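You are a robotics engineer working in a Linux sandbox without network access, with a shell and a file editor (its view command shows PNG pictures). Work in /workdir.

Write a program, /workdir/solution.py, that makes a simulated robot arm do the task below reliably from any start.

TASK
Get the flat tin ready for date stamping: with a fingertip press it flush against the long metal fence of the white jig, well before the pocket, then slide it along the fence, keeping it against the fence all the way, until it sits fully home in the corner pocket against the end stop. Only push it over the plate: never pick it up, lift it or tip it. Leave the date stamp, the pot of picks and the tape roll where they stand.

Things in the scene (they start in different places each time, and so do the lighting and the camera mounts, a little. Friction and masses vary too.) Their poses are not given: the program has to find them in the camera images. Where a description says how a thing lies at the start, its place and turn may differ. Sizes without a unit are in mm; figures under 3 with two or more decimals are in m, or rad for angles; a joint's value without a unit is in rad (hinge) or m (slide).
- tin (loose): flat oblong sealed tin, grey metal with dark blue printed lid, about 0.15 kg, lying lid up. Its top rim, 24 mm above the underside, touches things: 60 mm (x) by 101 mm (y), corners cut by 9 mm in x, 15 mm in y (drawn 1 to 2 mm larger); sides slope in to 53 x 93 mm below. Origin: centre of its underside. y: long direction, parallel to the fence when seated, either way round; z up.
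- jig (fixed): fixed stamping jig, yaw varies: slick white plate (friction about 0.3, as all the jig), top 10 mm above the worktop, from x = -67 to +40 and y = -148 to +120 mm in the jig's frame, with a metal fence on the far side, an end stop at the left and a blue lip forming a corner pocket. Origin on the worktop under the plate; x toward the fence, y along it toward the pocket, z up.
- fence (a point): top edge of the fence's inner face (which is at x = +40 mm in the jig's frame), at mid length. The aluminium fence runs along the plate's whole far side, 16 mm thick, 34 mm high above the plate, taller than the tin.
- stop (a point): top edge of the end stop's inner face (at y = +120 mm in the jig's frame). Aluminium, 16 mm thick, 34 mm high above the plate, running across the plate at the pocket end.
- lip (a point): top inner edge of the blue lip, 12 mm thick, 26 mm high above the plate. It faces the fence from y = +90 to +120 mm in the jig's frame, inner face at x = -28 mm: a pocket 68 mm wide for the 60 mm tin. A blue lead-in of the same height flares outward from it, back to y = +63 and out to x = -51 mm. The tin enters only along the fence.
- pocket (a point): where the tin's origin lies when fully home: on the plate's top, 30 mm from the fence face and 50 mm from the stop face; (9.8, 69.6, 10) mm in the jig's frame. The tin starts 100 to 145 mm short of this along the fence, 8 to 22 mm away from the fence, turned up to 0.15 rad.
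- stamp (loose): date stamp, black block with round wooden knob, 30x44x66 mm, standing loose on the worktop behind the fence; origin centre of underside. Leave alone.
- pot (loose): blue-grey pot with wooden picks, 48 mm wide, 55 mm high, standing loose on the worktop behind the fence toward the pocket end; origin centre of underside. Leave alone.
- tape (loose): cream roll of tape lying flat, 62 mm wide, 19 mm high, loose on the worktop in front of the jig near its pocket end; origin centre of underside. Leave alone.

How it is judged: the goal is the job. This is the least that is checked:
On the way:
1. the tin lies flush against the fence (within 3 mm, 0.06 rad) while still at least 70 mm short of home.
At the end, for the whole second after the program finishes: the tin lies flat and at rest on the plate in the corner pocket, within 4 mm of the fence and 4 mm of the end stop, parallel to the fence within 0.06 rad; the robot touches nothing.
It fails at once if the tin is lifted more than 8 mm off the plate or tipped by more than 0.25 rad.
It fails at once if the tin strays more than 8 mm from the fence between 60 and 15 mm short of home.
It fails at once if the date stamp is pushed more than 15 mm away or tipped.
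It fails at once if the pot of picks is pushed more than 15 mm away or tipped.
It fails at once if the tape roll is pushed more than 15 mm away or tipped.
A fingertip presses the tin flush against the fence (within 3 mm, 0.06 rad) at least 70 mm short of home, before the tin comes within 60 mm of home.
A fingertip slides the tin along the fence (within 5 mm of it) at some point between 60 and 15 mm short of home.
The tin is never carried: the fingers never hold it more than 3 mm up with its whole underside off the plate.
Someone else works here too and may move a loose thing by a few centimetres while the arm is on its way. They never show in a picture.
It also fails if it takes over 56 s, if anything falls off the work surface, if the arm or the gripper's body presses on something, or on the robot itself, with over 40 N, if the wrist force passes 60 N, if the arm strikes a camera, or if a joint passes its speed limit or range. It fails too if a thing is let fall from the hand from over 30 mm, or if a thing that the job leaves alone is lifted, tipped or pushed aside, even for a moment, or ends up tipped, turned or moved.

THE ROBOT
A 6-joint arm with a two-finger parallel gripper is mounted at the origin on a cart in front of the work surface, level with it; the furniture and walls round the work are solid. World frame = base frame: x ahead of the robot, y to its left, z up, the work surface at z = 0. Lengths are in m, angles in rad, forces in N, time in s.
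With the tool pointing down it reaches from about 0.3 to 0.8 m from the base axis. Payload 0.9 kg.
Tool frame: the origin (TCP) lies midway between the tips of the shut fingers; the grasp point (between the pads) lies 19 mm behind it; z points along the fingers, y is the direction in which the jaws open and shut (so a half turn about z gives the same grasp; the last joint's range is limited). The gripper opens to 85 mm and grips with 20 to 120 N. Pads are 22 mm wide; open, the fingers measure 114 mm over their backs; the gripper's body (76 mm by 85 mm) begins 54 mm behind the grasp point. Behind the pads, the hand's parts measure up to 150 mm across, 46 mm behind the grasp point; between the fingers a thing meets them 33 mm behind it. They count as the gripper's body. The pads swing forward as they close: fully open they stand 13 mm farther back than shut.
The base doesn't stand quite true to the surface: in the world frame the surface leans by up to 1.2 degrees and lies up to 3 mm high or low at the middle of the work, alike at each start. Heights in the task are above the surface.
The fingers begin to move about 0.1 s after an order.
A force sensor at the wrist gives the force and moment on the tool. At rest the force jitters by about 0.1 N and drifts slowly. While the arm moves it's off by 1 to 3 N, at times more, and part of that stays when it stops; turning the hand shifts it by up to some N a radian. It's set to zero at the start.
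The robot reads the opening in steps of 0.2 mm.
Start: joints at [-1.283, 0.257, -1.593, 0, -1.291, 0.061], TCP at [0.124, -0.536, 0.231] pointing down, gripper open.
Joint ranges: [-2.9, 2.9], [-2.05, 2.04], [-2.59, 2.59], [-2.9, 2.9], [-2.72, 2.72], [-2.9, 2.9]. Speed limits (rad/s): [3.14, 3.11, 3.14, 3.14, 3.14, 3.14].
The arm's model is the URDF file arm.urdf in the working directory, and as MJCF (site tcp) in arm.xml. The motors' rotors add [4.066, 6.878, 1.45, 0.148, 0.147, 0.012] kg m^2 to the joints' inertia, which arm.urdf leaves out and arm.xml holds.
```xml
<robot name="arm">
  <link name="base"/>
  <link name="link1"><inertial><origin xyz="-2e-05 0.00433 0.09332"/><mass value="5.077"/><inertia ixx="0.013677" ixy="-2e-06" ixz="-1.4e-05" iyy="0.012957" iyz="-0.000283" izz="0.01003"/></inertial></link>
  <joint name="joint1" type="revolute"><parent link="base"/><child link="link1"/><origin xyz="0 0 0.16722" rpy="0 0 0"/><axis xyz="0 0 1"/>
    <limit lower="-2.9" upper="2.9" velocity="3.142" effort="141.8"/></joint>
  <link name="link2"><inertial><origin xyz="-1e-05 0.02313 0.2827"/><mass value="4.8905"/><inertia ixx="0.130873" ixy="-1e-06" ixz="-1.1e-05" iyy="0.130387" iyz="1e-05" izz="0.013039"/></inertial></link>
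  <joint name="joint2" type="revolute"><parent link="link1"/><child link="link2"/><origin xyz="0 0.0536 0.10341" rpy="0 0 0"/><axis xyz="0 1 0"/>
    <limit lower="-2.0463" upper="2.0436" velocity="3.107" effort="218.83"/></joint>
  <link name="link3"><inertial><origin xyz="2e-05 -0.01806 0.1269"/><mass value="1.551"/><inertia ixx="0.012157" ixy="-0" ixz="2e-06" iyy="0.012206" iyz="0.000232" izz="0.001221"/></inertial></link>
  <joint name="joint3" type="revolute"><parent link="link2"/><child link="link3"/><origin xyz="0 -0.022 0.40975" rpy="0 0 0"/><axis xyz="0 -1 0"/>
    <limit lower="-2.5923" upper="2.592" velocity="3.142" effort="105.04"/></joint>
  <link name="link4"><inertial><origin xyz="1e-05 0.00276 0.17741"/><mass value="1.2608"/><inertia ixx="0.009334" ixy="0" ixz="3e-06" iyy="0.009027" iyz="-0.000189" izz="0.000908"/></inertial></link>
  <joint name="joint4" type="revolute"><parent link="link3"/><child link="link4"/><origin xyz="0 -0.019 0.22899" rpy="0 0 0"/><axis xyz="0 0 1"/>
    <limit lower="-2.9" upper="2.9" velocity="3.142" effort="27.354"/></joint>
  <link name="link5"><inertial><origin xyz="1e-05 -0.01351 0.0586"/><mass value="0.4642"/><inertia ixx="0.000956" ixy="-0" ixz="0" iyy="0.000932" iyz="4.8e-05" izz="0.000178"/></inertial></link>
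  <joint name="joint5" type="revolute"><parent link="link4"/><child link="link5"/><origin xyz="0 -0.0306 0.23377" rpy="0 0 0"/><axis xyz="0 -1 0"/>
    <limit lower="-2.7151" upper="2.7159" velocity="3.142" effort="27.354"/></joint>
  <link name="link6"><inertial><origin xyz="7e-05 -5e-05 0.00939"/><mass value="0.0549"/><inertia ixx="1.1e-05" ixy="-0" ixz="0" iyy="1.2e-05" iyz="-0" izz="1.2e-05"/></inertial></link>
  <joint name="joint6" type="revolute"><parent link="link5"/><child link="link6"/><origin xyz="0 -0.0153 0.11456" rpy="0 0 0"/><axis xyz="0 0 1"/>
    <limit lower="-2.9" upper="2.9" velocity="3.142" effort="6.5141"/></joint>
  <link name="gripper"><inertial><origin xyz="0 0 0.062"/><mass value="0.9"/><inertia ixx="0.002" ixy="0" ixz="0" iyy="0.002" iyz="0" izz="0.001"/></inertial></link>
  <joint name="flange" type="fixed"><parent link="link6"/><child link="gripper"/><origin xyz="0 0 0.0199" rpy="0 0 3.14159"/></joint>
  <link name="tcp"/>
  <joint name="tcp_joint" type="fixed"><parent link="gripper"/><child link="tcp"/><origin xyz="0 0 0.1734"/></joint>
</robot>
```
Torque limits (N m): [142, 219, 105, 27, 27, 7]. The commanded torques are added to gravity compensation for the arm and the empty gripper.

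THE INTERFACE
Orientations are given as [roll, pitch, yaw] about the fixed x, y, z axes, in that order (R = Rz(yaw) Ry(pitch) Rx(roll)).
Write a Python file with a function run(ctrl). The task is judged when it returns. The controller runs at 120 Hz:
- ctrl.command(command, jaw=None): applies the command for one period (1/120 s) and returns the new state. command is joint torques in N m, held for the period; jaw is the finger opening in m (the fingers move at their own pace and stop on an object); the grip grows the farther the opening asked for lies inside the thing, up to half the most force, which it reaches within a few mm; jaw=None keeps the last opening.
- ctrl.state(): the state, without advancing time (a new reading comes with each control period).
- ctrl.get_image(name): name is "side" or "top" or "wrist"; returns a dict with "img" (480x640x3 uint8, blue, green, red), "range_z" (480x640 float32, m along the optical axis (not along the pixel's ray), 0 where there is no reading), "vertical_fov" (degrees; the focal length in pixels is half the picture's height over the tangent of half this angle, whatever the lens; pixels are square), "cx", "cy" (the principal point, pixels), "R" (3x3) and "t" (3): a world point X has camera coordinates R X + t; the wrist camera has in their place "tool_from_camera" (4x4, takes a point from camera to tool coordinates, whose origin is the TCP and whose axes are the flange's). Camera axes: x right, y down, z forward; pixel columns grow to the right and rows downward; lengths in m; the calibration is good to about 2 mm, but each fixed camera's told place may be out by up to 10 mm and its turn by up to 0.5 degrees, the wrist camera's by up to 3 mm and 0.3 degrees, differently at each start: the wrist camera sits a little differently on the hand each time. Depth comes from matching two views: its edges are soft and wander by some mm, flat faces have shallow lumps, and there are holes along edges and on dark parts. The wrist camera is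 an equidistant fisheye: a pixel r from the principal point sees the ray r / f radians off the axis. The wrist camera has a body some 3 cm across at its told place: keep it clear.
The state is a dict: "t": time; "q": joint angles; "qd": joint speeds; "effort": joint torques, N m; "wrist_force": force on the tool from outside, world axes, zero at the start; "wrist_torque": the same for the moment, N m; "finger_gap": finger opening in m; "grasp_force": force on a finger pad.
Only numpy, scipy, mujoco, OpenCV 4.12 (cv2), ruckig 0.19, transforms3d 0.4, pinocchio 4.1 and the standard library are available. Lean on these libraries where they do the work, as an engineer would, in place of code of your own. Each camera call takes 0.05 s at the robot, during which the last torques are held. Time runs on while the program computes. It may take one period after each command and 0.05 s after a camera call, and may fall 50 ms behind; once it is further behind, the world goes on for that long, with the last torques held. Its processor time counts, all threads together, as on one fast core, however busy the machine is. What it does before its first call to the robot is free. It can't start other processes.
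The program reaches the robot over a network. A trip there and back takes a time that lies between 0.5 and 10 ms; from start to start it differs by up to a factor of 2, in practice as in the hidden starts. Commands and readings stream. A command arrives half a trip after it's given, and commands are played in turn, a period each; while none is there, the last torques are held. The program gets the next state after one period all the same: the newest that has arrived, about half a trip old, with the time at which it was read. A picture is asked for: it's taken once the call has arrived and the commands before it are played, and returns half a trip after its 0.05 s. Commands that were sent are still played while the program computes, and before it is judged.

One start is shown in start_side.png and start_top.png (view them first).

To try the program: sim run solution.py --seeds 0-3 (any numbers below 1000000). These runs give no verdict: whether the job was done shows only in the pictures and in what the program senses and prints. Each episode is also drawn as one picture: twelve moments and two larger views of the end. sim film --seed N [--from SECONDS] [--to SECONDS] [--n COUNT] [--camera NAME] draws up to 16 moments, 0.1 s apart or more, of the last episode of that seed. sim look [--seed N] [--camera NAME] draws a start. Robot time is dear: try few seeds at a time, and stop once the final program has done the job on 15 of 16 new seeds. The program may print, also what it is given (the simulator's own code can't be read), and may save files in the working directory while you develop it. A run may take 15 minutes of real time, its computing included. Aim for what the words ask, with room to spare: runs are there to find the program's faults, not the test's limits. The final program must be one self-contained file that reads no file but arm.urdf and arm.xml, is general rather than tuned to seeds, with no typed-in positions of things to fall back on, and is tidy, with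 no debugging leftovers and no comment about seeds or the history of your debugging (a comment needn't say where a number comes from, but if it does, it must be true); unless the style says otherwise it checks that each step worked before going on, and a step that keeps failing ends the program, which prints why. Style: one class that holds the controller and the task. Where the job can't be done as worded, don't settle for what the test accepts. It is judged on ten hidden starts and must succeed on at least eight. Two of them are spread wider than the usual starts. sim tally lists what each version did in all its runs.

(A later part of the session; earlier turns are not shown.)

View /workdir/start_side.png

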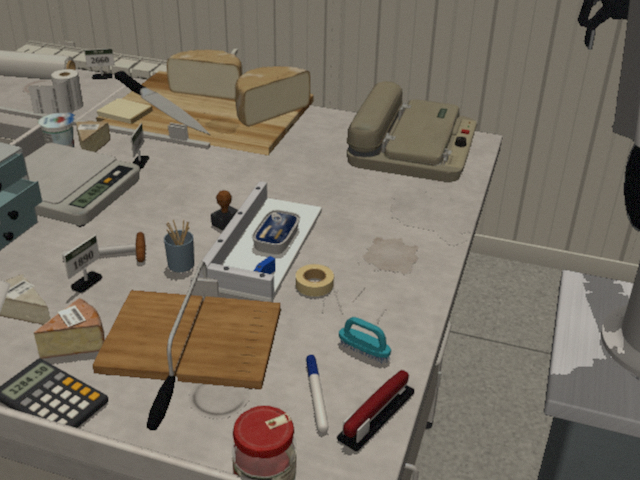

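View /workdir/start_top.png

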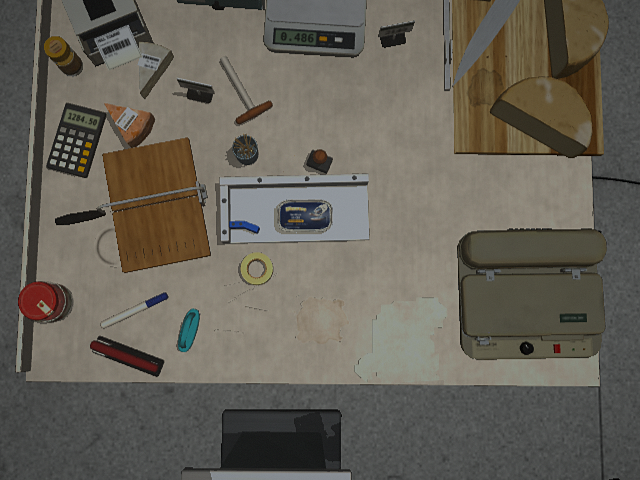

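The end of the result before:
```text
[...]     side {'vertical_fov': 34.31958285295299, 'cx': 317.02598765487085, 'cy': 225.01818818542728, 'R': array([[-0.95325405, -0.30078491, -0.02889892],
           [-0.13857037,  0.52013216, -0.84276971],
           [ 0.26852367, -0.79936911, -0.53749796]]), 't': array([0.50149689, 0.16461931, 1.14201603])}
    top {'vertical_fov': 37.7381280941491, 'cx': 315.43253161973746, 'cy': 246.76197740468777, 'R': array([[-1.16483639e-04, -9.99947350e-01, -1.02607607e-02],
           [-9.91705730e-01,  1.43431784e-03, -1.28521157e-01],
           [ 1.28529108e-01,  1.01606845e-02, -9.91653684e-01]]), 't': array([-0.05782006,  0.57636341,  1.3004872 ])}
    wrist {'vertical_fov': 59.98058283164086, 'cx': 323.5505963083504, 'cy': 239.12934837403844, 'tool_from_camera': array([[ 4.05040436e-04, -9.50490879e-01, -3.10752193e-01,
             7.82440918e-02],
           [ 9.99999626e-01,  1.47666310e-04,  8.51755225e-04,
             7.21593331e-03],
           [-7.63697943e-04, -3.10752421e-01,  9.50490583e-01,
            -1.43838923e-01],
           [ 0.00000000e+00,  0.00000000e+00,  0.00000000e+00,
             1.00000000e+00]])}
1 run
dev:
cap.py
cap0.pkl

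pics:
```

```bash
cd /workdir; ls -la . pics; cat > dev/v.py <<'E'
import pickle,numpy as np,cv2,mujoco
d=pickle.load(open('dev/cap0.pkl','rb'))
def cloud(c):
    z=c['range_z'];f=240/np.tan(np.radians(c['vertical_fov'])/2)
    u,v=np.meshgrid(np.arange(640),np.arange(480))
    P=np.dstack([(u-c['cx'])/f*z,(v-c['cy'])/f*z,z])
    return (P-c['t'])@c['R']
o=[]
for n in('top','side'):
    P=cloud(d[n]);h=np.clip((P[...,2]+.02)/.09,0,1);im=cv2.applyColorMap((h*255).astype('u1'),cv2.COLORMAP_TURBO);im[d[n]['range_z']==0]=0
    o.append(np.hstack([d[n]['img'],im]))
    print(-d[n]['R'].T@d[n]['t'])
cv2.imwrite('dev/a.png',np.vstack(o)); cv2.imwrite('dev/b.png',d['wrist']['img'])
m=mujoco.MjModel.from_xml_path('arm.xml');D=mujoco.MjData(m);D.qpos[:]=d['s']['q'];mujoco.mj_forward(m,D);print(D.site_xpos,D.site_xmat.reshape(3,3))
E
python3 dev/v.py; for s in 1 2 3 4; do sim look --seed $s --camera top; done
```

View /workdir/dev/a.png

View /workdir/dev/b.png

```text
.:
total 924
drwxr-xr-x  4 agent agent   4096 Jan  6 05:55 .
drwxr-xr-x 23 root  root    4096 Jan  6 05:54 ..
-rw-r--r--  1 agent agent   3042 Jan  1  1970 arm.urdf
-rw-r--r--  1 agent agent   2078 Jan  1  1970 arm.xml
drwxr-xr-x  2 agent agent   4096 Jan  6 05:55 dev
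drwxr-xr-x  2 agent agent   4096 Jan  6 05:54 pics
-rw-r--r--  1 agent agent 477858 Jan  1  1970 start_side.png
-rw-r--r--  1 agent agent 439514 Jan  1  1970 start_top.png

pics:
total 8
drwxr-xr-x 2 agent agent 4096 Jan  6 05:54 .
drwxr-xr-x 4 agent agent 4096 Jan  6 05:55 ..
[ 0.4044257  -0.07185754  1.36311454]
[0.19420696 0.97811124 0.76706017]
[[ 0.12362418 -0.53562351  0.23074512]] [[ 2.24851833e-01 -9.74392935e-01 -2.49707607e-04]
 [-9.74392324e-01 -2.24851971e-01  1.09061092e-03]
 [-1.11883082e-03 -1.91268922e-06 -9.99999374e-01]]
picture: /workdir/pics/look_1.png
picture: /workdir/pics/look_2.png
picture: /workdir/pics/look_3.png
picture: /workdir/pics/look_4.png
```

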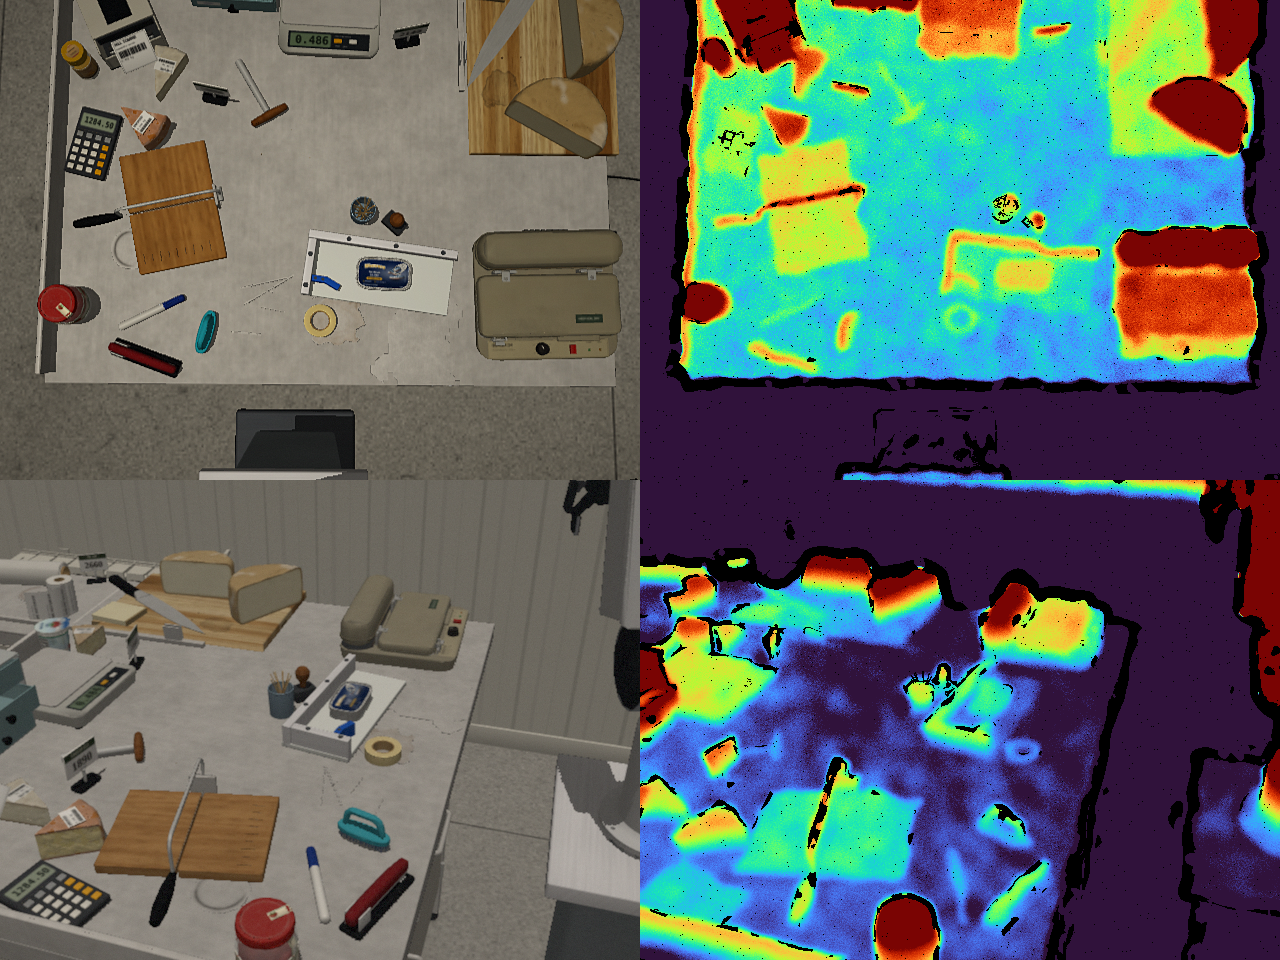

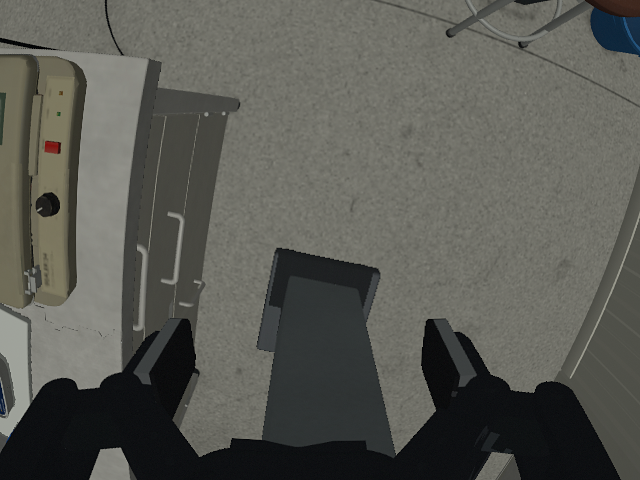

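```bash
cd /workdir; for s in 5 6 7 8 9; do sim look --seed $s --camera top; done; python3 -c "
import cv2,numpy as np
I=[cv2.imread(f'pics/look_{i}.png') for i in range(1,10)];print(I[0].shape)
cv2.imwrite('dev/a.png',np.vstack([np.hstack(I[i:i+3]) for i in (0,3,6)]))"
```

View /workdir/dev/a.png

```text
picture: /workdir/pics/look_5.png
picture: /workdir/pics/look_6.png
picture: /workdir/pics/look_7.png
picture: /workdir/pics/look_8.png
picture: /workdir/pics/look_9.png
(480, 640, 3)
```

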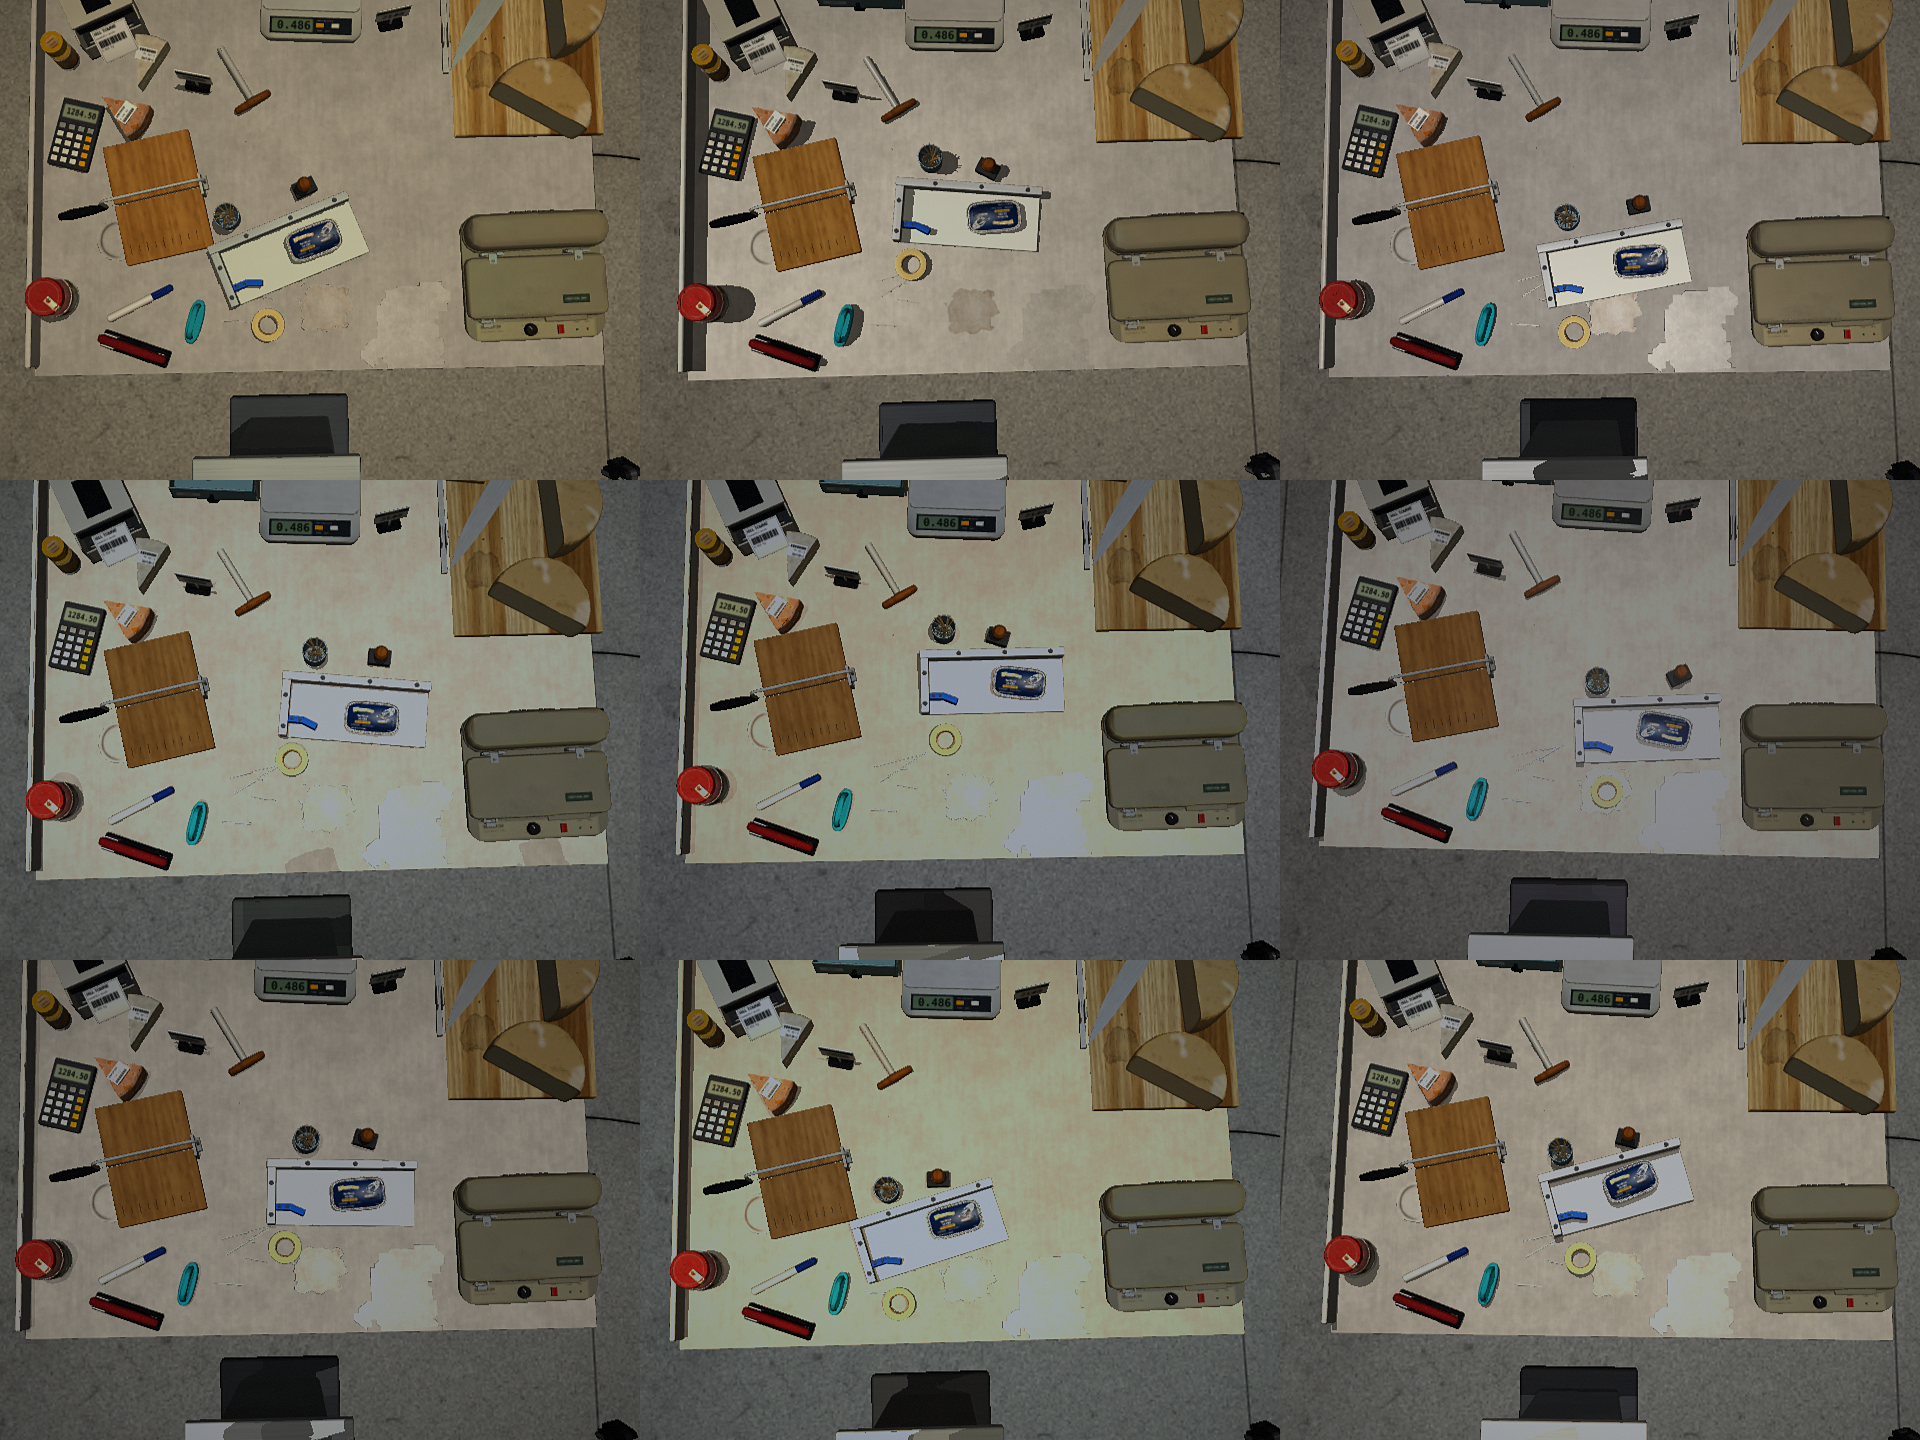

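```bash
cd /workdir; cat > dev/base.py <<'E'
import cv2, mujoco, numpy as np
from ruckig import InputParameter, Ruckig, Trajectory
from scipy.spatial.transform import Rotation
cv2.setNumThreads(1)
DT=1/120
def rot_z(a):
    c,s=np.cos(a),np.sin(a); return np.array([[c,-s,0],[s,c,0],[0,0,1.]])
DOWN=np.diag([1.,-1,-1])
def cloud(c):
    z=c['range_z'];f=240/np.tan(np.radians(c['vertical_fov'])/2)
    u,v=np.meshgrid(np.arange(640),np.arange(480))
    P=np.dstack([(u-c['cx'])/f*z,(v-c['cy'])/f*z,z])
    return (P-c['t'])@c['R']
def plane(P):
    A=np.c_[P[:,:2],np.ones(len(P))]
    h,e=np.histogram(P[:,2],np.arange(-.04,.041,.004)); c=np.array([0,0,e[h.argmax()]+.002])
    for tol in (.012,.008,.006,.004,.004):
        k=abs(P[:,2]-A@c)<tol; c=np.linalg.lstsq(A[k],P[k,2],rcond=None)[0]
    return c
def jig_h(x,y):
    h=np.zeros_like(x)
    h[(x>-.067)&(x<.056)&(y>-.148)&(y<.136)]=.01
    h[(x>.04)&(x<.056)&(y>-.148)&(y<.136)]=.044
    h[(x>-.067)&(x<.056)&(y>.12)&(y<.136)]=.044
    inner=np.interp(y,[.063,.09],[-.051,-.028])
    h[(x<inner)&(x>inner-.012)&(y>.063)&(y<.12)]=.036
    return h
def coarse(c):
    P=cloud(c)[c['range_z']>0]
    P=P[(P[:,0]>.25)&(P[:,0]<.85)&(abs(P[:,1])<.45)&(P[:,2]>-.05)]
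    pl=plane(P[::10]); h=P[:,2]-P[:,:2]@pl[:2]-pl[2]
    g=.004; ij=((P[:,:2]-[.2,-.5])/g).astype(int); k=ij[:,0]*250+ij[:,1]
    H=(np.bincount(k,np.clip(h,0,.06),175*250)/np.maximum(np.bincount(k,None,175*250),1)).reshape(175,250).astype('f4')
    a=np.arange(-45,46)*g; X,Y=np.meshgrid(a,a,indexing='ij'); best=[]
    for yaw in np.arange(-.9,.91,.04):
        x=np.cos(yaw)*X+np.sin(yaw)*Y; y=-np.sin(yaw)*X+np.cos(yaw)*Y
        T=cv2.GaussianBlur(jig_h(x,y).astype('f4'),(0,0),1.2)
        M=((x>-.08)&(x<.068)&(y>-.16)&(y<.146)&~((x<.032)&(x>-.055)&(y<.05)&(y>-.135))).astype('f4')
        S=cv2.matchTemplate(H,T,cv2.TM_CCOEFF_NORMED,mask=M); S[~np.isfinite(S)|(S>1)]=0
        i,j=np.unravel_index(S.argmax(),S.shape); best.append((S[i,j],.2+(i+45.5)*g,-.5+(j+45.5)*g,yaw))
    return max(best),pl,H
class Arm:
    def __init__(s,ctrl):
        s.m=mujoco.MjModel.from_xml_path('arm.xml'); s.m.opt.gravity[:]=0; s.d=mujoco.MjData(s.m); s.ctrl=ctrl
        s.s=ctrl.state(); s.q=s.s['q'].copy(); s.I=np.zeros(6); s.log=[]
    def fk(s,q):
        s.d.qpos[:]=q; mujoco.mj_kinematics(s.m,s.d); return s.d.site_xpos[0].copy(),s.d.site_xmat[0].reshape(3,3).copy()
    def ik(s,p,R,q,n=30):
        q=q.copy(); J=np.zeros((6,6))
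        for _ in range(n):
            p0,R0=s.fk(q); e=np.r_[p-p0,Rotation.from_matrix(R@R0.T).as_rotvec()]
            if abs(e).max()<1e-6: break
            mujoco.mj_comPos(s.m,s.d); mujoco.mj_jacSite(s.m,s.d,J[:3],J[3:],0)
            dq=np.linalg.solve(J,e); q+=dq/max(1,abs(dq).max()/.3)
        return q
    def step(s,q,qd,qdd,jaw=None):
        w=24
        s.d.qpos[:]=s.s['q']; s.d.qvel[:]=qd; mujoco.mj_forward(s.m,s.d); M=np.zeros((6,6)); mujoco.mj_fullM(s.m,M,s.d.qM)
        e=q-s.s['q']; s.I+=e*DT
        M2=M+np.diag([0,0,0,.1,.1,.02])
        tau=M@qdd+s.d.qfrc_bias+M2@(w*w*(e+4*s.I)+1.6*w*(qd-s.s['qd']))
        s.s=s.ctrl.command(tau,jaw); s.q=q
        s.log.append(np.r_[s.s['t'],q,s.s['q'],s.s['qd'],tau,s.s['wrist_force']])
    def hold(s,t,jaw=None):
        for _ in range(int(t/DT)): s.step(s.q,np.zeros(6),np.zeros(6),jaw)
    def movej(s,q,v=1.,jaw=None):
        i=InputParameter(6); i.current_position=s.q; i.target_position=q; i.max_velocity=[v]*6; i.max_acceleration=[2.5]*6; i.max_jerk=[12]*6
        T=Trajectory(6); Ruckig(6).calculate(i,T)
        for t in np.arange(DT,T.duration+DT,DT): s.step(*map(np.array,T.at_time(min(t,T.duration))),jaw)
E
cat > dev/t.py <<'E'
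import sys,pickle,time;sys.path.insert(0,'dev')
from base import *
d=pickle.load(open('dev/cap0.pkl','rb'));t=time.time();b,pl,H=coarse(d['top']);print(b,pl,time.time()-t)
print(np.round(H[45:80:2,30:80:2]*1000).astype(int))
P=cloud(d['top']);h=P[...,2]-P[...,:2]@pl[:2]-pl[2]
np.set_printoptions(linewidth=200)
print(np.round(h[225:365:8,468:510:3]*1000).astype(int));print(P[250,480],P[350,480])
print(mujoco.__version__)
E
python3 dev/t.py
(cat dev/base.py; cat <<'E'
import pickle,os
def run(ctrl):
    a=Arm(ctrl); a.hold(.1); D={'top':ctrl.get_image('top'),'side':ctrl.get_image('side'),'w':[]}
    b,pl,H=coarse(D['top']); print(b,pl); a.s=ctrl.state(); print(a.s['t'],a.s['q']-a.q)
    o=np.array([b[1],b[2],0]);Rj=rot_z(b[3]); D['b']=b
    for p,yaw,jaw in (([-.05,0,.17],0,.085),([-.05,-.0,.11],0,0),([-.06,-.05,.075],0,0),([-.035,-.08,.075],.44,0)):
        a.movej(a.ik(o+Rj@p,Rj@rot_z(yaw)@DOWN,a.q),jaw=jaw); a.hold(.8)
        c=ctrl.get_image('wrist'); c['q']=a.s['q']; c['pose']=a.fk(a.s['q']); D['w'].append(c); print(a.s['t'],a.s['q']-a.q,a.s['wrist_force'],a.s['finger_gap'])
    D['side2']=ctrl.get_image('side');D['top2']=ctrl.get_image('top')
    for i in range(3):
        for _ in range(60): a.s=ctrl.command(np.zeros(6))
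        print(a.s['q']-a.q)
    D['log']=np.array(a.log)
    i=0
    while os.path.exists(f'dev/w{i}.pkl'): i+=1
    pickle.dump(D,open(f'dev/w{i}.pkl','wb'))
E
) > dev/cap2.py
```

```text
(np.float32(0.8841105), np.float64(0.534), np.float64(-0.174), np.float64(-0.13999999999999935)) [ 0.01030363  0.0128201  -0.00055209] 2.4940202236175537
[[32 19  2  0  1  0  2  2  2  1  2  2  1  2  2  2  0  0  1  5  5  4  3  1
   1]
 [36 20  1  0  2  1  1  0  1  2  1  0  0  3  1  0  0  0  1  2  6  7  5  1
   2]
 [40 15  1  3  0  0  0  2  1  2  1  0  1  0  1  2  0  1  0  3  3  7  5  2
   2]
 [49 25  2  1  0  2  2  2  2  0  1  1  1  2  1  2  0  0  0  1  2  4  3  4
   4]
 [59 36  0  0  1  3  3  3  5  3  1  0  0  0  0  1  0  0  0  0  0  0  3  3
   1]
 [60 55  2  0  1  1  3  7  4  5  5  2  0  1  4  1  1  0  0  0  0  0  2  1
   1]
 [60 58  0  0  1  2  6  7  7  8  3  2  0  1  2  0  3  2  1  0  0  1  2  1
   1]
 [60 57 17  2  2  4  8  7  5  4  2  2  1  1  2  4  4  3  3  1  0  0  0  0
   0]
 [59 58 39  1  1  4  7  7  4  4  3  2  1  1  3  3  3  5  4  2  0  0  0  1
   0]
 [59 59 54  9  1  4  5  5  5  9 10  9  5  5  4  5  9  8 10  6  5  2  1  1
   0]
 [58 56 54 11  0  2  2  4  8  8 11 10  9  8  6  9 11 12 10 11  8 10  6  4
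   1]
 [59 56 54  8  0  0  1  3  7 11  9 13  8 10 10 11  8 11 13 10  9 10  7  8
   3]
 [58 57 45  1  0  0  0  1  6  8 14 11 10  9 11 10 10 10 13 15 13  9  7  5
   6]
 [59 60 38  0  0  0  0  1  8  8  7  9  9  7  7 10 10 10  9 13 16 15 10 10
   8]
 [60 59 31  0  0  0  0  1  7  9  7  9  8  6  7  9 10 14 17 23 26 24 23 19
  19]
 [60 60 40  0  0  0  1  2  7  7  8  6  5  5  6 10 14 15 24 29 35 34 34 30
  27]
 [60 60 31  1  2  1  3  4  6  6  8  6  7  6  7 10 15 18 29 34 35 33 33 34
  35]
 [60 51 25  1  0  3  0  4  7  7  9  6  6  7 10 11 11 22 29 34 34 34 33 35
  34]]
[[   6    5   -1    2    2   -1    1   -1   -2   -2    3    0   -1    6]
 [  10    3    7    1   13 1360   66   71   74   68 1360 1360 1360 1360]
 [   5    2   11 1360   60   82   91   98  100   97  100   96  100   93]
 [   0   10   38   60   77   82   90   91  100  100  101  105   97   95]
 [  -1    2   31   42   61   79   86   96   95   97   99   94   97   88]
 [  -4    2   18   30   38   53   60   71   73   74   71   76   69   72]
 [  -3    1   16   28   39 1360   50   52   60   58   57   55   57   55]
 [   0    1   24   40   52   62   63   66   63   64   63   54   60   61]
 [  -4    5   22   43   54   56   63   66   70   71   66   66   58   58]
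 [ -10    2   24   47   49   54   58   58   64   64   58   66   58   63]
 [   2   15   34   49   53   54   63   60   63   59   62   60   56   56]
 [   0    7   34   45   54   56   59   60   58   64   58   55   59   56]
 [   3    0   16   24   46   59   62   63   58   61   60   62   58   60]
 [  -2    0   -2   13   40   51   60   65   60   57   61   59   54   54]
 [   1   -1   -1    6   21   39   40   47   55   60   61   53   45 1360]
 [  -2    1   -2   11   20   30   36   33   40   48   47   42   32   33]
 [   0   -9   -5    7   11   27   33   36   33   39   32   36   32   35]
 [  -1   -6   -2   -3   -1   -2   -1    6    2    3   -3    6   -1    2]]
[ 0.56465772 -0.36169943  0.07709573] [ 0.38135527 -0.37060976  0.01193886]
3.10.0
```

```bash
cd /workdir; python3 -c "
import mujoco;print(mujoco.mj_fullM.__doc__)"; python3 - <<'E'
import sys;sys.path.insert(0,'dev')
from base import *
class C:
    def state(s): return dict(q=np.zeros(6)+.3,qd=np.zeros(6),t=0,wrist_force=np.zeros(3))
    def command(s,*a): return s.state()
a=Arm(C());a.hold(.1)
E
```

```text
mj_fullM(m: mujoco._structs.MjModel, d: mujoco._structs.MjData, dst: typing.Annotated[numpy.typing.NDArray[numpy.float64], "[m, n]", "flags.writeable", "flags.c_contiguous"]) -> None

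Convert sparse inertia matrix into full (i.e. dense) matrix.

Traceback (most recent call last):
  File "<stdin>", line 6, in <module>
  File "/workdir/dev/base.py", line 65, in hold
    for _ in range(int(t/DT)): s.step(s.q,np.zeros(6),np.zeros(6),jaw)
                               ~~~~~~^^^^^^^^^^^^^^^^^^^^^^^^^^^^^^^^^
  File "/workdir/dev/base.py", line 58, in step
    s.d.qpos[:]=s.s['q']; s.d.qvel[:]=qd; mujoco.mj_forward(s.m,s.d); M=np.zeros((6,6)); mujoco.mj_fullM(s.m,M,s.d.qM)
                                                                                         ~~~~~~~~~~~~~~~^^^^^^^^^^^^^^
TypeError: mj_fullM(): incompatible function arguments. The following argument types are supported:
    1. (m: mujoco._structs.MjModel, d: mujoco._structs.MjData, dst: typing.Annotated[numpy.typing.NDArray[numpy.float64], "[m, n]", "flags.writeable", "flags.c_contiguous"]) -> None

Invoked with: <mujoco._structs.MjModel object at 0x7fb5ecd5f130>, array([[0., 0., 0., 0., 0., 0.],
       [0., 0., 0., 0., 0., 0.],
       [0., 0., 0., 0., 0., 0.],
       [0., 0., 0., 0., 0., 0.],
       [0., 0., 0., 0., 0., 0.],
       [0., 0., 0., 0., 0., 0.]]), array([ 4.22679371e+00,  1.01118224e+01, -6.50265502e-02,  2.23323818e+00,
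       -1.39174052e+00, -2.77958607e-02,  1.56423975e-01, -4.74971229e-02,
        7.74491813e-02,  2.43186449e-03,  1.87118298e-01, -9.24404120e-03,
        1.26522088e-01, -1.94298595e-01, -1.40268945e-02,  1.31120004e-02,
       -1.84278263e-07,  9.66701912e-04,  8.83520918e-05, -8.83926925e-05,
        9.67270880e-04])
```

```bash
cd /workdir; sed -i 's/mj_fullM(s.m,M,s.d.qM)/mj_fullM(s.m,s.d,M)/; s/np.diag(\[0,0,0,.1,.1,.02\])/np.diag([0,0,0,.0,.0,.003])/; s/np.arange(-.9,.91,.04)/np.arange(-.5,.51,.06)/' dev/base.py dev/cap2.py; sim run dev/cap2.py --seeds 1; ls pics
cat > dev/v.py <<'E'
import pickle,sys;sys.path.insert(0,'dev')
from base import *
D=pickle.load(open(sys.argv[1],'rb'))
def wcloud(c):
    z=c['range_z'];f=240/np.tan(np.radians(c['vertical_fov'])/2)
    u,v=np.meshgrid(np.arange(640)-c['cx'],np.arange(480)-c['cy']);r=np.hypot(u,v);k=np.tan(r/f)/r
    P=np.dstack([u*k*z,v*k*z,z]);T=c['tool_from_camera'];p,R=c['pose']
    return (P@T[:3,:3].T+T[:3,3])@R.T+p
o=[]
for c in D['w']:
    P=wcloud(c);h=np.clip((P[...,2]+.005)/.06,0,1);im=cv2.applyColorMap((h*255).astype('u1'),cv2.COLORMAP_TURBO);im[c['range_z']==0]=0
    o.append(np.hstack([c['img'],im]))
cv2.imwrite('dev/a.png',np.vstack(o))
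L=D['log'];np.set_printoptions(linewidth=200,suppress=True,precision=2)
for r in L[::12]: print(round(r[0],2),(r[1:7]-r[7:13])*1000,r[19:25],r[25:])
E
python3 dev/v.py dev/w0.pkl
```

View /workdir/dev/a.png

```text
seed 1: ran (12.24 s, 1.3 s of it while the program computed)
  peaks (forces smoothed over 0.04 s; joint_speed as a share of its limit): {'wrist_N': 1.3, 'joint_speed': 0.32}
  printed:
    (np.float32(0.880117), np.float64(0.538), np.float64(-0.010000000000000009), np.float64(0.3999999999999999)) [ 0.01289458  0.01886725 -0.00786476]
    1.4167 [-1.09400762e-06  1.27944528e-06 -6.19098967e-07  2.09763274e-06
     -2.50325070e-08 -4.09188003e-07]
    4.1167 [ 6.47631882e-04 -6.06889966e-05 -1.92906474e-04  6.62082192e-05
      7.66195655e-05 -2.94193581e-03] [0.19304318 3.02355461 0.1516532 ] 0.08507
    5.6917 [ 7.76738290e-05  7.17453084e-05 -2.92996803e-04  6.12422993e-05
      3.92266471e-04 -2.94115918e-03] [0.30739739 2.70129364 0.42753872] 0.0
    7.3 [-2.35638910e-04  1.55905198e-04 -3.10946444e-06  5.88400742e-05
      2.63099914e-04 -7.82620455e-04] [ 0.27853101  3.1657689  -0.16470142] 0.0
    9.2583 [-9.58524832e-05  1.31718271e-04  1.17944406e-04  6.11789668e-05
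      2.06788246e-05 -6.64047307e-03] [-0.63701101  3.61312897  0.26701948] 0.0
    [-9.73934769e-05  1.87917225e-04  1.11234376e-04  6.05226396e-05
      2.03292524e-05 -6.64012030e-03]
    [-9.80861917e-05  1.85747955e-04  1.11209874e-04  6.11134489e-05
      2.02374182e-05 -6.63985777e-03]
    [-9.94735886e-05  1.85718048e-04  1.11232169e-04  6.03925064e-05
      1.97073825e-05 -6.63998681e-03]
seed 1 drawn, picture: /workdir/pics/film_2_1.png
1 run
film_2_1.png
look_1.png
look_2.png
look_3.png
look_4.png
look_5.png
look_6.png
look_7.png
look_8.png
look_9.png
0.01 [-0.  0.  0. -0.  0.  0.] [ 0.07 -0.16  0.13 -0.   -0.01 -0.  ] [ 0.13  0.01 -0.15]
1.42 [-0.  0.  0. -0.  0. -0.] [ 0.71 -0.53 -0.27  0.02 -0.   -0.  ] [0.02 0.03 0.07]
1.52 [ 0.99 -1.3  -2.16  0.02  2.49 -2.54] [ 14.31 -13.48  -8.45   0.38   0.58  -0.09] [-0.58 -0.78  0.77]
1.62 [ -0.62  -1.43  -2.32   0.02   7.78 -15.19] [ 20.07 -11.65  -4.55   0.45   1.08  -0.29] [-1.63  0.23 -0.32]
1.72 [ -3.22  -0.74  -1.33   0.02   5.55 -16.07] [ 19.73 -10.22  -4.82   0.45   0.93  -0.27] [-1.72 -0.5  -0.02]
1.82 [ -5.37  -0.28  -0.31   0.01   2.95 -10.8 ] [ 20.59 -10.62  -4.78   0.46   0.87  -0.27] [-0.53  0.4   1.06]
1.92 [-7.09  0.07  0.34 -0.01  1.31 -5.48] [ 14.76 -10.09  -4.85   0.34   0.85  -0.26] [ 0.93 -0.19  0.42]
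2.02 [-7.66  0.22  0.76 -0.02  0.39 -1.85] [  9.23 -10.71  -4.88   0.22   0.82  -0.26] [ 0.57  0.2  -0.42]
2.12 [-7.65  0.28  0.94 -0.03 -0.09  0.29] [  9.94 -10.8   -4.95   0.22   0.83  -0.26] [0.47 1.83 0.16]
2.22 [-7.85  0.33  1.09 -0.03 -0.35  1.41] [ 10.07 -10.75  -4.9    0.23   0.84  -0.26] [ 2.95  1.75 -0.21]
2.33 [-8.04  0.33  1.08 -0.03 -0.54  1.95] [ 10.07 -11.05  -4.87   0.24   0.85  -0.26] [1.59 1.12 0.62]
2.42 [-8.18  0.34  1.12 -0.03 -0.65  2.18] [ 10.06 -10.88  -4.97   0.23   0.83  -0.26] [1.12 0.67 0.03]
2.52 [-8.24  0.38  1.17 -0.04 -0.7   2.32] [ 10.13 -10.96  -4.79   0.22   0.84  -0.26] [0.77 2.54 1.06]
2.62 [-8.27  0.37  1.17 -0.04 -0.69  2.36] [  9.83 -10.61  -5.     0.21   0.84  -0.26] [1.2  2.51 1.06]
2.72 [-8.3   0.38  1.18 -0.05 -0.74  2.38] [  8.4  -10.65  -5.12   0.19   0.84  -0.26] [1.38 0.88 0.62]
2.82 [-7.8   0.36  1.19 -0.07 -0.72  2.33] [  1.98 -10.17  -4.88   0.03   0.86  -0.26] [0.98 2.84 0.64]
2.92 [-6.28  0.37  1.21 -0.08 -0.7   2.28] [ -3.99 -10.4   -4.89  -0.08   0.86  -0.26] [0.35 3.86 0.46]
3.02 [-4.2   0.41  1.21 -0.08 -0.7   2.27] [-4.61 -9.66 -4.78 -0.1   0.9  -0.25] [0.86 3.29 0.1 ]
3.12 [-2.35  0.35  1.18 -0.09 -0.74  2.17] [ -4.65 -10.93  -3.76  -0.12   0.94  -0.22] [0.33 3.71 0.31]
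3.22 [-0.93  0.38  0.58 -0.08 -0.67  2.43] [ 0.42 -6.61 -2.38 -0.03  0.77 -0.21] [ 0.41  3.29 -0.44]
3.32 [-0.56  0.07 -0.03 -0.07 -0.07  2.92] [ 5.81 -9.68 -4.49  0.09  0.92 -0.21] [0.21 2.91 0.18]
3.42 [-0.65  0.06  0.19 -0.07 -0.08  2.94] [ 4.62 -9.89 -4.4   0.07  0.92 -0.2 ] [ 0.25  3.11 -0.  ]
3.52 [-0.65  0.06  0.19 -0.07 -0.08  2.94] [ 3.79 -9.65 -4.11  0.04  0.93 -0.19] [0.3  2.77 0.2 ]
3.62 [-0.65  0.06  0.19 -0.07 -0.07  2.94] [ 3.27 -9.   -4.12  0.04  0.93 -0.18] [0.27 2.89 0.11]
3.72 [-0.65  0.06  0.19 -0.07 -0.08  2.94] [ 2.22 -9.35 -4.    0.01  0.93 -0.17] [0.36 2.93 0.05]
3.82 [-0.65  0.06  0.19 -0.07 -0.08  2.94] [ 1.85 -9.7  -3.88  0.    0.92 -0.15] [ 0.27  2.93 -0.11]
3.92 [-0.65  0.06  0.19 -0.07 -0.08  2.94] [ 0.62 -8.84 -3.94 -0.03  0.92 -0.14] [0.38 2.76 0.18]
4.03 [-0.65  0.06  0.19 -0.07 -0.08  2.94] [ 0.14 -9.13 -3.79 -0.03  0.92 -0.13] [-0.06  2.73  0.06]
4.19 [-0.65  0.06  0.19 -0.07 -0.08  2.94] [-0.52 -7.37 -3.97 -0.04  0.93 -0.12] [0.13 2.92 0.07]
4.29 [-0.65  2.12  0.54 -0.05 -0.44  2.94] [-1.86 29.24 -7.48  0.07  1.11 -0.11] [0.49 3.21 1.79]
4.39 [-0.65  1.68  1.51 -0.07 -1.96  2.94] [-1.89 12.01 -4.33 -0.03  1.28 -0.1 ] [-0.27  2.81  0.73]
4.49 [-0.65  0.8   1.12 -0.06 -2.84  2.94] [-2.95 10.9  -4.64 -0.05  1.08 -0.09] [0.27 3.45 0.38]
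4.59 [-0.65  0.01  1.   -0.06 -2.5   2.94] [-3.49 10.65 -4.77 -0.05  0.88 -0.08] [0.26 2.7  0.4 ]
4.69 [-0.65 -0.59  0.96 -0.06 -1.59  2.94] [-4.38  6.96 -4.71 -0.08  0.6  -0.07] [ 1.    2.44 -0.37]
4.79 [-0.65 -0.29  0.74 -0.07 -0.33  2.94] [-4.7  -0.24 -1.07 -0.16  0.88 -0.06] [-0.22  2.98 -0.84]
4.89 [-0.65  0.42 -0.13 -0.06 -0.27  2.94] [-5.97 11.55 -4.7  -0.12  0.9  -0.04] [0.46 3.29 0.38]
4.99 [-0.26 -0.04 -0.12 -0.06 -0.39  2.94] [-4.74  9.24 -4.7  -0.09  0.89 -0.03] [0.2  2.63 0.18]
5.09 [-0.14 -0.08 -0.13 -0.06 -0.39  2.94] [-5.13  9.46 -4.85 -0.09  0.86 -0.02] [0.26 2.76 0.37]
5.19 [-0.07 -0.07 -0.13 -0.06 -0.39  2.94] [-5.17  9.72 -4.83 -0.09  0.84 -0.01] [0.27 2.81 0.5 ]
5.29 [-0.08 -0.07 -0.13 -0.06 -0.39  2.94] [-4.98  9.92 -4.81 -0.1   0.83 -0.  ] [0.15 2.96 0.35]
5.39 [-0.08 -0.07  0.26 -0.06 -0.39  2.94] [-5.25  9.15 -4.15 -0.11  0.85  0.01] [0.27 2.93 0.23]
5.49 [-0.08 -0.07  0.29 -0.06 -0.39  2.94] [-5.2   9.26 -4.17 -0.11  0.84  0.02] [0.57 2.84 0.16]
5.59 [-0.08 -0.07  0.29 -0.06 -0.39  2.94] [-5.51  9.5  -4.03 -0.12  0.82  0.03] [0.44 2.91 0.29]
5.69 [-0.08 -0.07  0.29 -0.06 -0.39  2.94] [-5.66  8.5  -3.89 -0.12  0.8   0.04] [0.31 2.7  0.43]
5.95 [ 0.39 -0.04  1.85 -0.07 -0.76  0.94] [-12.01  21.77   0.7   -0.29   1.18  -0.02] [-0.37  3.74  0.5 ]
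6.05 [  1.84  -1.31   5.1   -0.07  -3.31 -12.81] [-11.91  17.01   5.72  -0.37   0.98  -0.27] [0.37 3.3  0.51]
6.15 [  2.59  -1.64   4.21  -0.06  -2.99 -19.63] [-7.29 11.85  4.29 -0.29  0.95 -0.28] [0.39 3.41 0.01]
6.25 [  2.23  -1.57   2.36  -0.05  -2.22 -14.53] [-0.78  6.71  4.33 -0.18  0.97 -0.26] [0.26 3.23 0.39]
6.35 [ 1.03 -0.98  1.22 -0.05 -1.65 -7.87] [ 2.49 -3.42  4.94 -0.16  0.74 -0.22] [-0.13  1.87 -1.23]
6.45 [-0.06  0.22  0.53 -0.06 -0.4  -2.67] [-3.52  8.09  3.   -0.21  0.81 -0.21] [0.63 2.86 0.05]
6.55 [ 0.15 -0.03  0.47 -0.06 -0.26  0.07] [-4.44  9.88  4.36 -0.26  0.93 -0.21] [0.46 3.2  0.06]
6.65 [ 0.24 -0.15  0.17 -0.06 -0.26  0.77] [-4.84  9.3   4.21 -0.26  0.91 -0.21] [0.28 3.26 0.  ]
6.75 [ 0.24 -0.16  0.08 -0.06 -0.26  0.78] [-4.46  9.72  4.2  -0.25  0.89 -0.21] [0.43 3.32 0.08]
6.85 [ 0.24 -0.16  0.02 -0.06 -0.26  0.78] [-4.32  9.28  4.23 -0.25  0.89 -0.2 ] [0.38 3.22 0.17]
6.95 [ 0.24 -0.16  0.   -0.06 -0.26  0.78] [-4.08  8.96  4.33 -0.25  0.88 -0.2 ] [ 0.44  3.32 -0.09]
7.05 [ 0.24 -0.16  0.   -0.06 -0.26  0.78] [-3.92  8.66  4.15 -0.26  0.85 -0.2 ] [ 0.42  3.01 -0.14]
7.15 [ 0.24 -0.16  0.   -0.06 -0.26  0.78] [-3.67  7.89  4.37 -0.25  0.86 -0.19] [0.41 3.12 0.17]
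7.25 [ 0.24 -0.16  0.   -0.06 -0.26  0.78] [-3.31  7.88  4.22 -0.24  0.85 -0.19] [0.19 3.19 0.09]
7.41 [ 0.03  0.04  0.17 -0.07 -0.5   0.53] [-8.63 17.38  6.09 -0.35  0.68 -0.21] [-0.17  3.43  0.12]
7.51 [-0.12 -0.49 -0.64 -0.06 -3.29 -1.25] [-5.38  9.82  5.32 -0.3   0.27 -0.26] [-0.3   2.69  0.21]
7.61 [-0.07 -0.43 -0.68 -0.06 -6.34 -1.1 ] [-5.32 10.7   4.59 -0.27 -0.31 -0.31] [-0.07  3.15 -0.28]
7.71 [ 0.01 -0.49 -0.4  -0.06 -9.38 -1.13] [-5.3  10.59  4.67 -0.26 -0.95 -0.35] [0.23 3.14 0.17]
7.81 [ 0.14 -0.57 -0.45 -0.06 -9.   -0.75] [-4.86 10.51  4.46 -0.25 -0.95 -0.37] [-0.23  3.45  0.39]
7.91 [ 0.17 -0.59 -0.63 -0.06 -5.43  0.46] [-5.36 11.5   4.61 -0.27 -0.91 -0.36] [-0.38  3.02  0.26]
8.01 [ 0.21 -0.67 -0.81 -0.06 -2.94  2.34] [-5.24 10.69  4.6  -0.27 -0.9  -0.34] [-0.76  3.75  0.26]
8.11 [ 0.24 -0.64 -0.86 -0.06 -1.44  4.35] [-4.96 11.48  4.54 -0.26 -0.89 -0.29] [-0.48  3.47  0.02]
8.21 [ 0.24 -0.65 -0.92 -0.06 -0.71  6.04] [-5.4  11.77  4.52 -0.26 -0.91 -0.24] [-0.65  3.98 -0.51]
8.31 [ 0.22 -0.67 -0.96 -0.06 -0.23  6.95] [-5.4   8.28  2.95 -0.25 -0.98 -0.21] [-0.5   3.59  0.5 ]
8.41 [ 0.23 -0.17 -0.08 -0.05  0.05  6.83] [-1.69  6.48  4.08 -0.2  -0.78 -0.2 ] [-0.62  3.28 -0.08]
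8.51 [ 0.1   0.04 -0.   -0.06 -0.02  6.64] [-4.84 10.74  4.28 -0.27 -0.9  -0.18] [-0.64  3.31  0.12]
8.61 [ 0.1   0.04 -0.11 -0.06 -0.02  6.64] [-4.71 11.15  4.21 -0.25 -0.91 -0.16] [-0.65  3.52  0.14]
8.71 [ 0.1   0.04 -0.11 -0.06 -0.02  6.64] [-4.43 10.47  4.31 -0.26 -0.9  -0.13] [-0.68  3.34 -0.03]
8.81 [ 0.1   0.04 -0.11 -0.06 -0.02  6.64] [-4.16 11.05  4.11 -0.25 -0.92 -0.11] [-0.61  3.74  0.08]
8.91 [ 0.1   0.04 -0.11 -0.06 -0.02  6.64] [-4.37 11.43  3.91 -0.26 -0.93 -0.09] [-0.68  3.45 -0.13]
9.01 [ 0.1   0.04 -0.11 -0.06 -0.02  6.64] [-4.04 10.88  4.11 -0.25 -0.92 -0.06] [-0.8   3.44  0.1 ]
9.11 [ 0.1   0.04 -0.11 -0.06 -0.02  6.64] [-4.1  10.91  3.8  -0.26 -0.93 -0.04] [-0.56  3.31  0.01]
9.21 [ 0.1   0.02 -0.12 -0.06 -0.02  6.64] [-4.01 11.19  3.89 -0.25 -0.93 -0.01] [-0.84  3.44  0.18]
```

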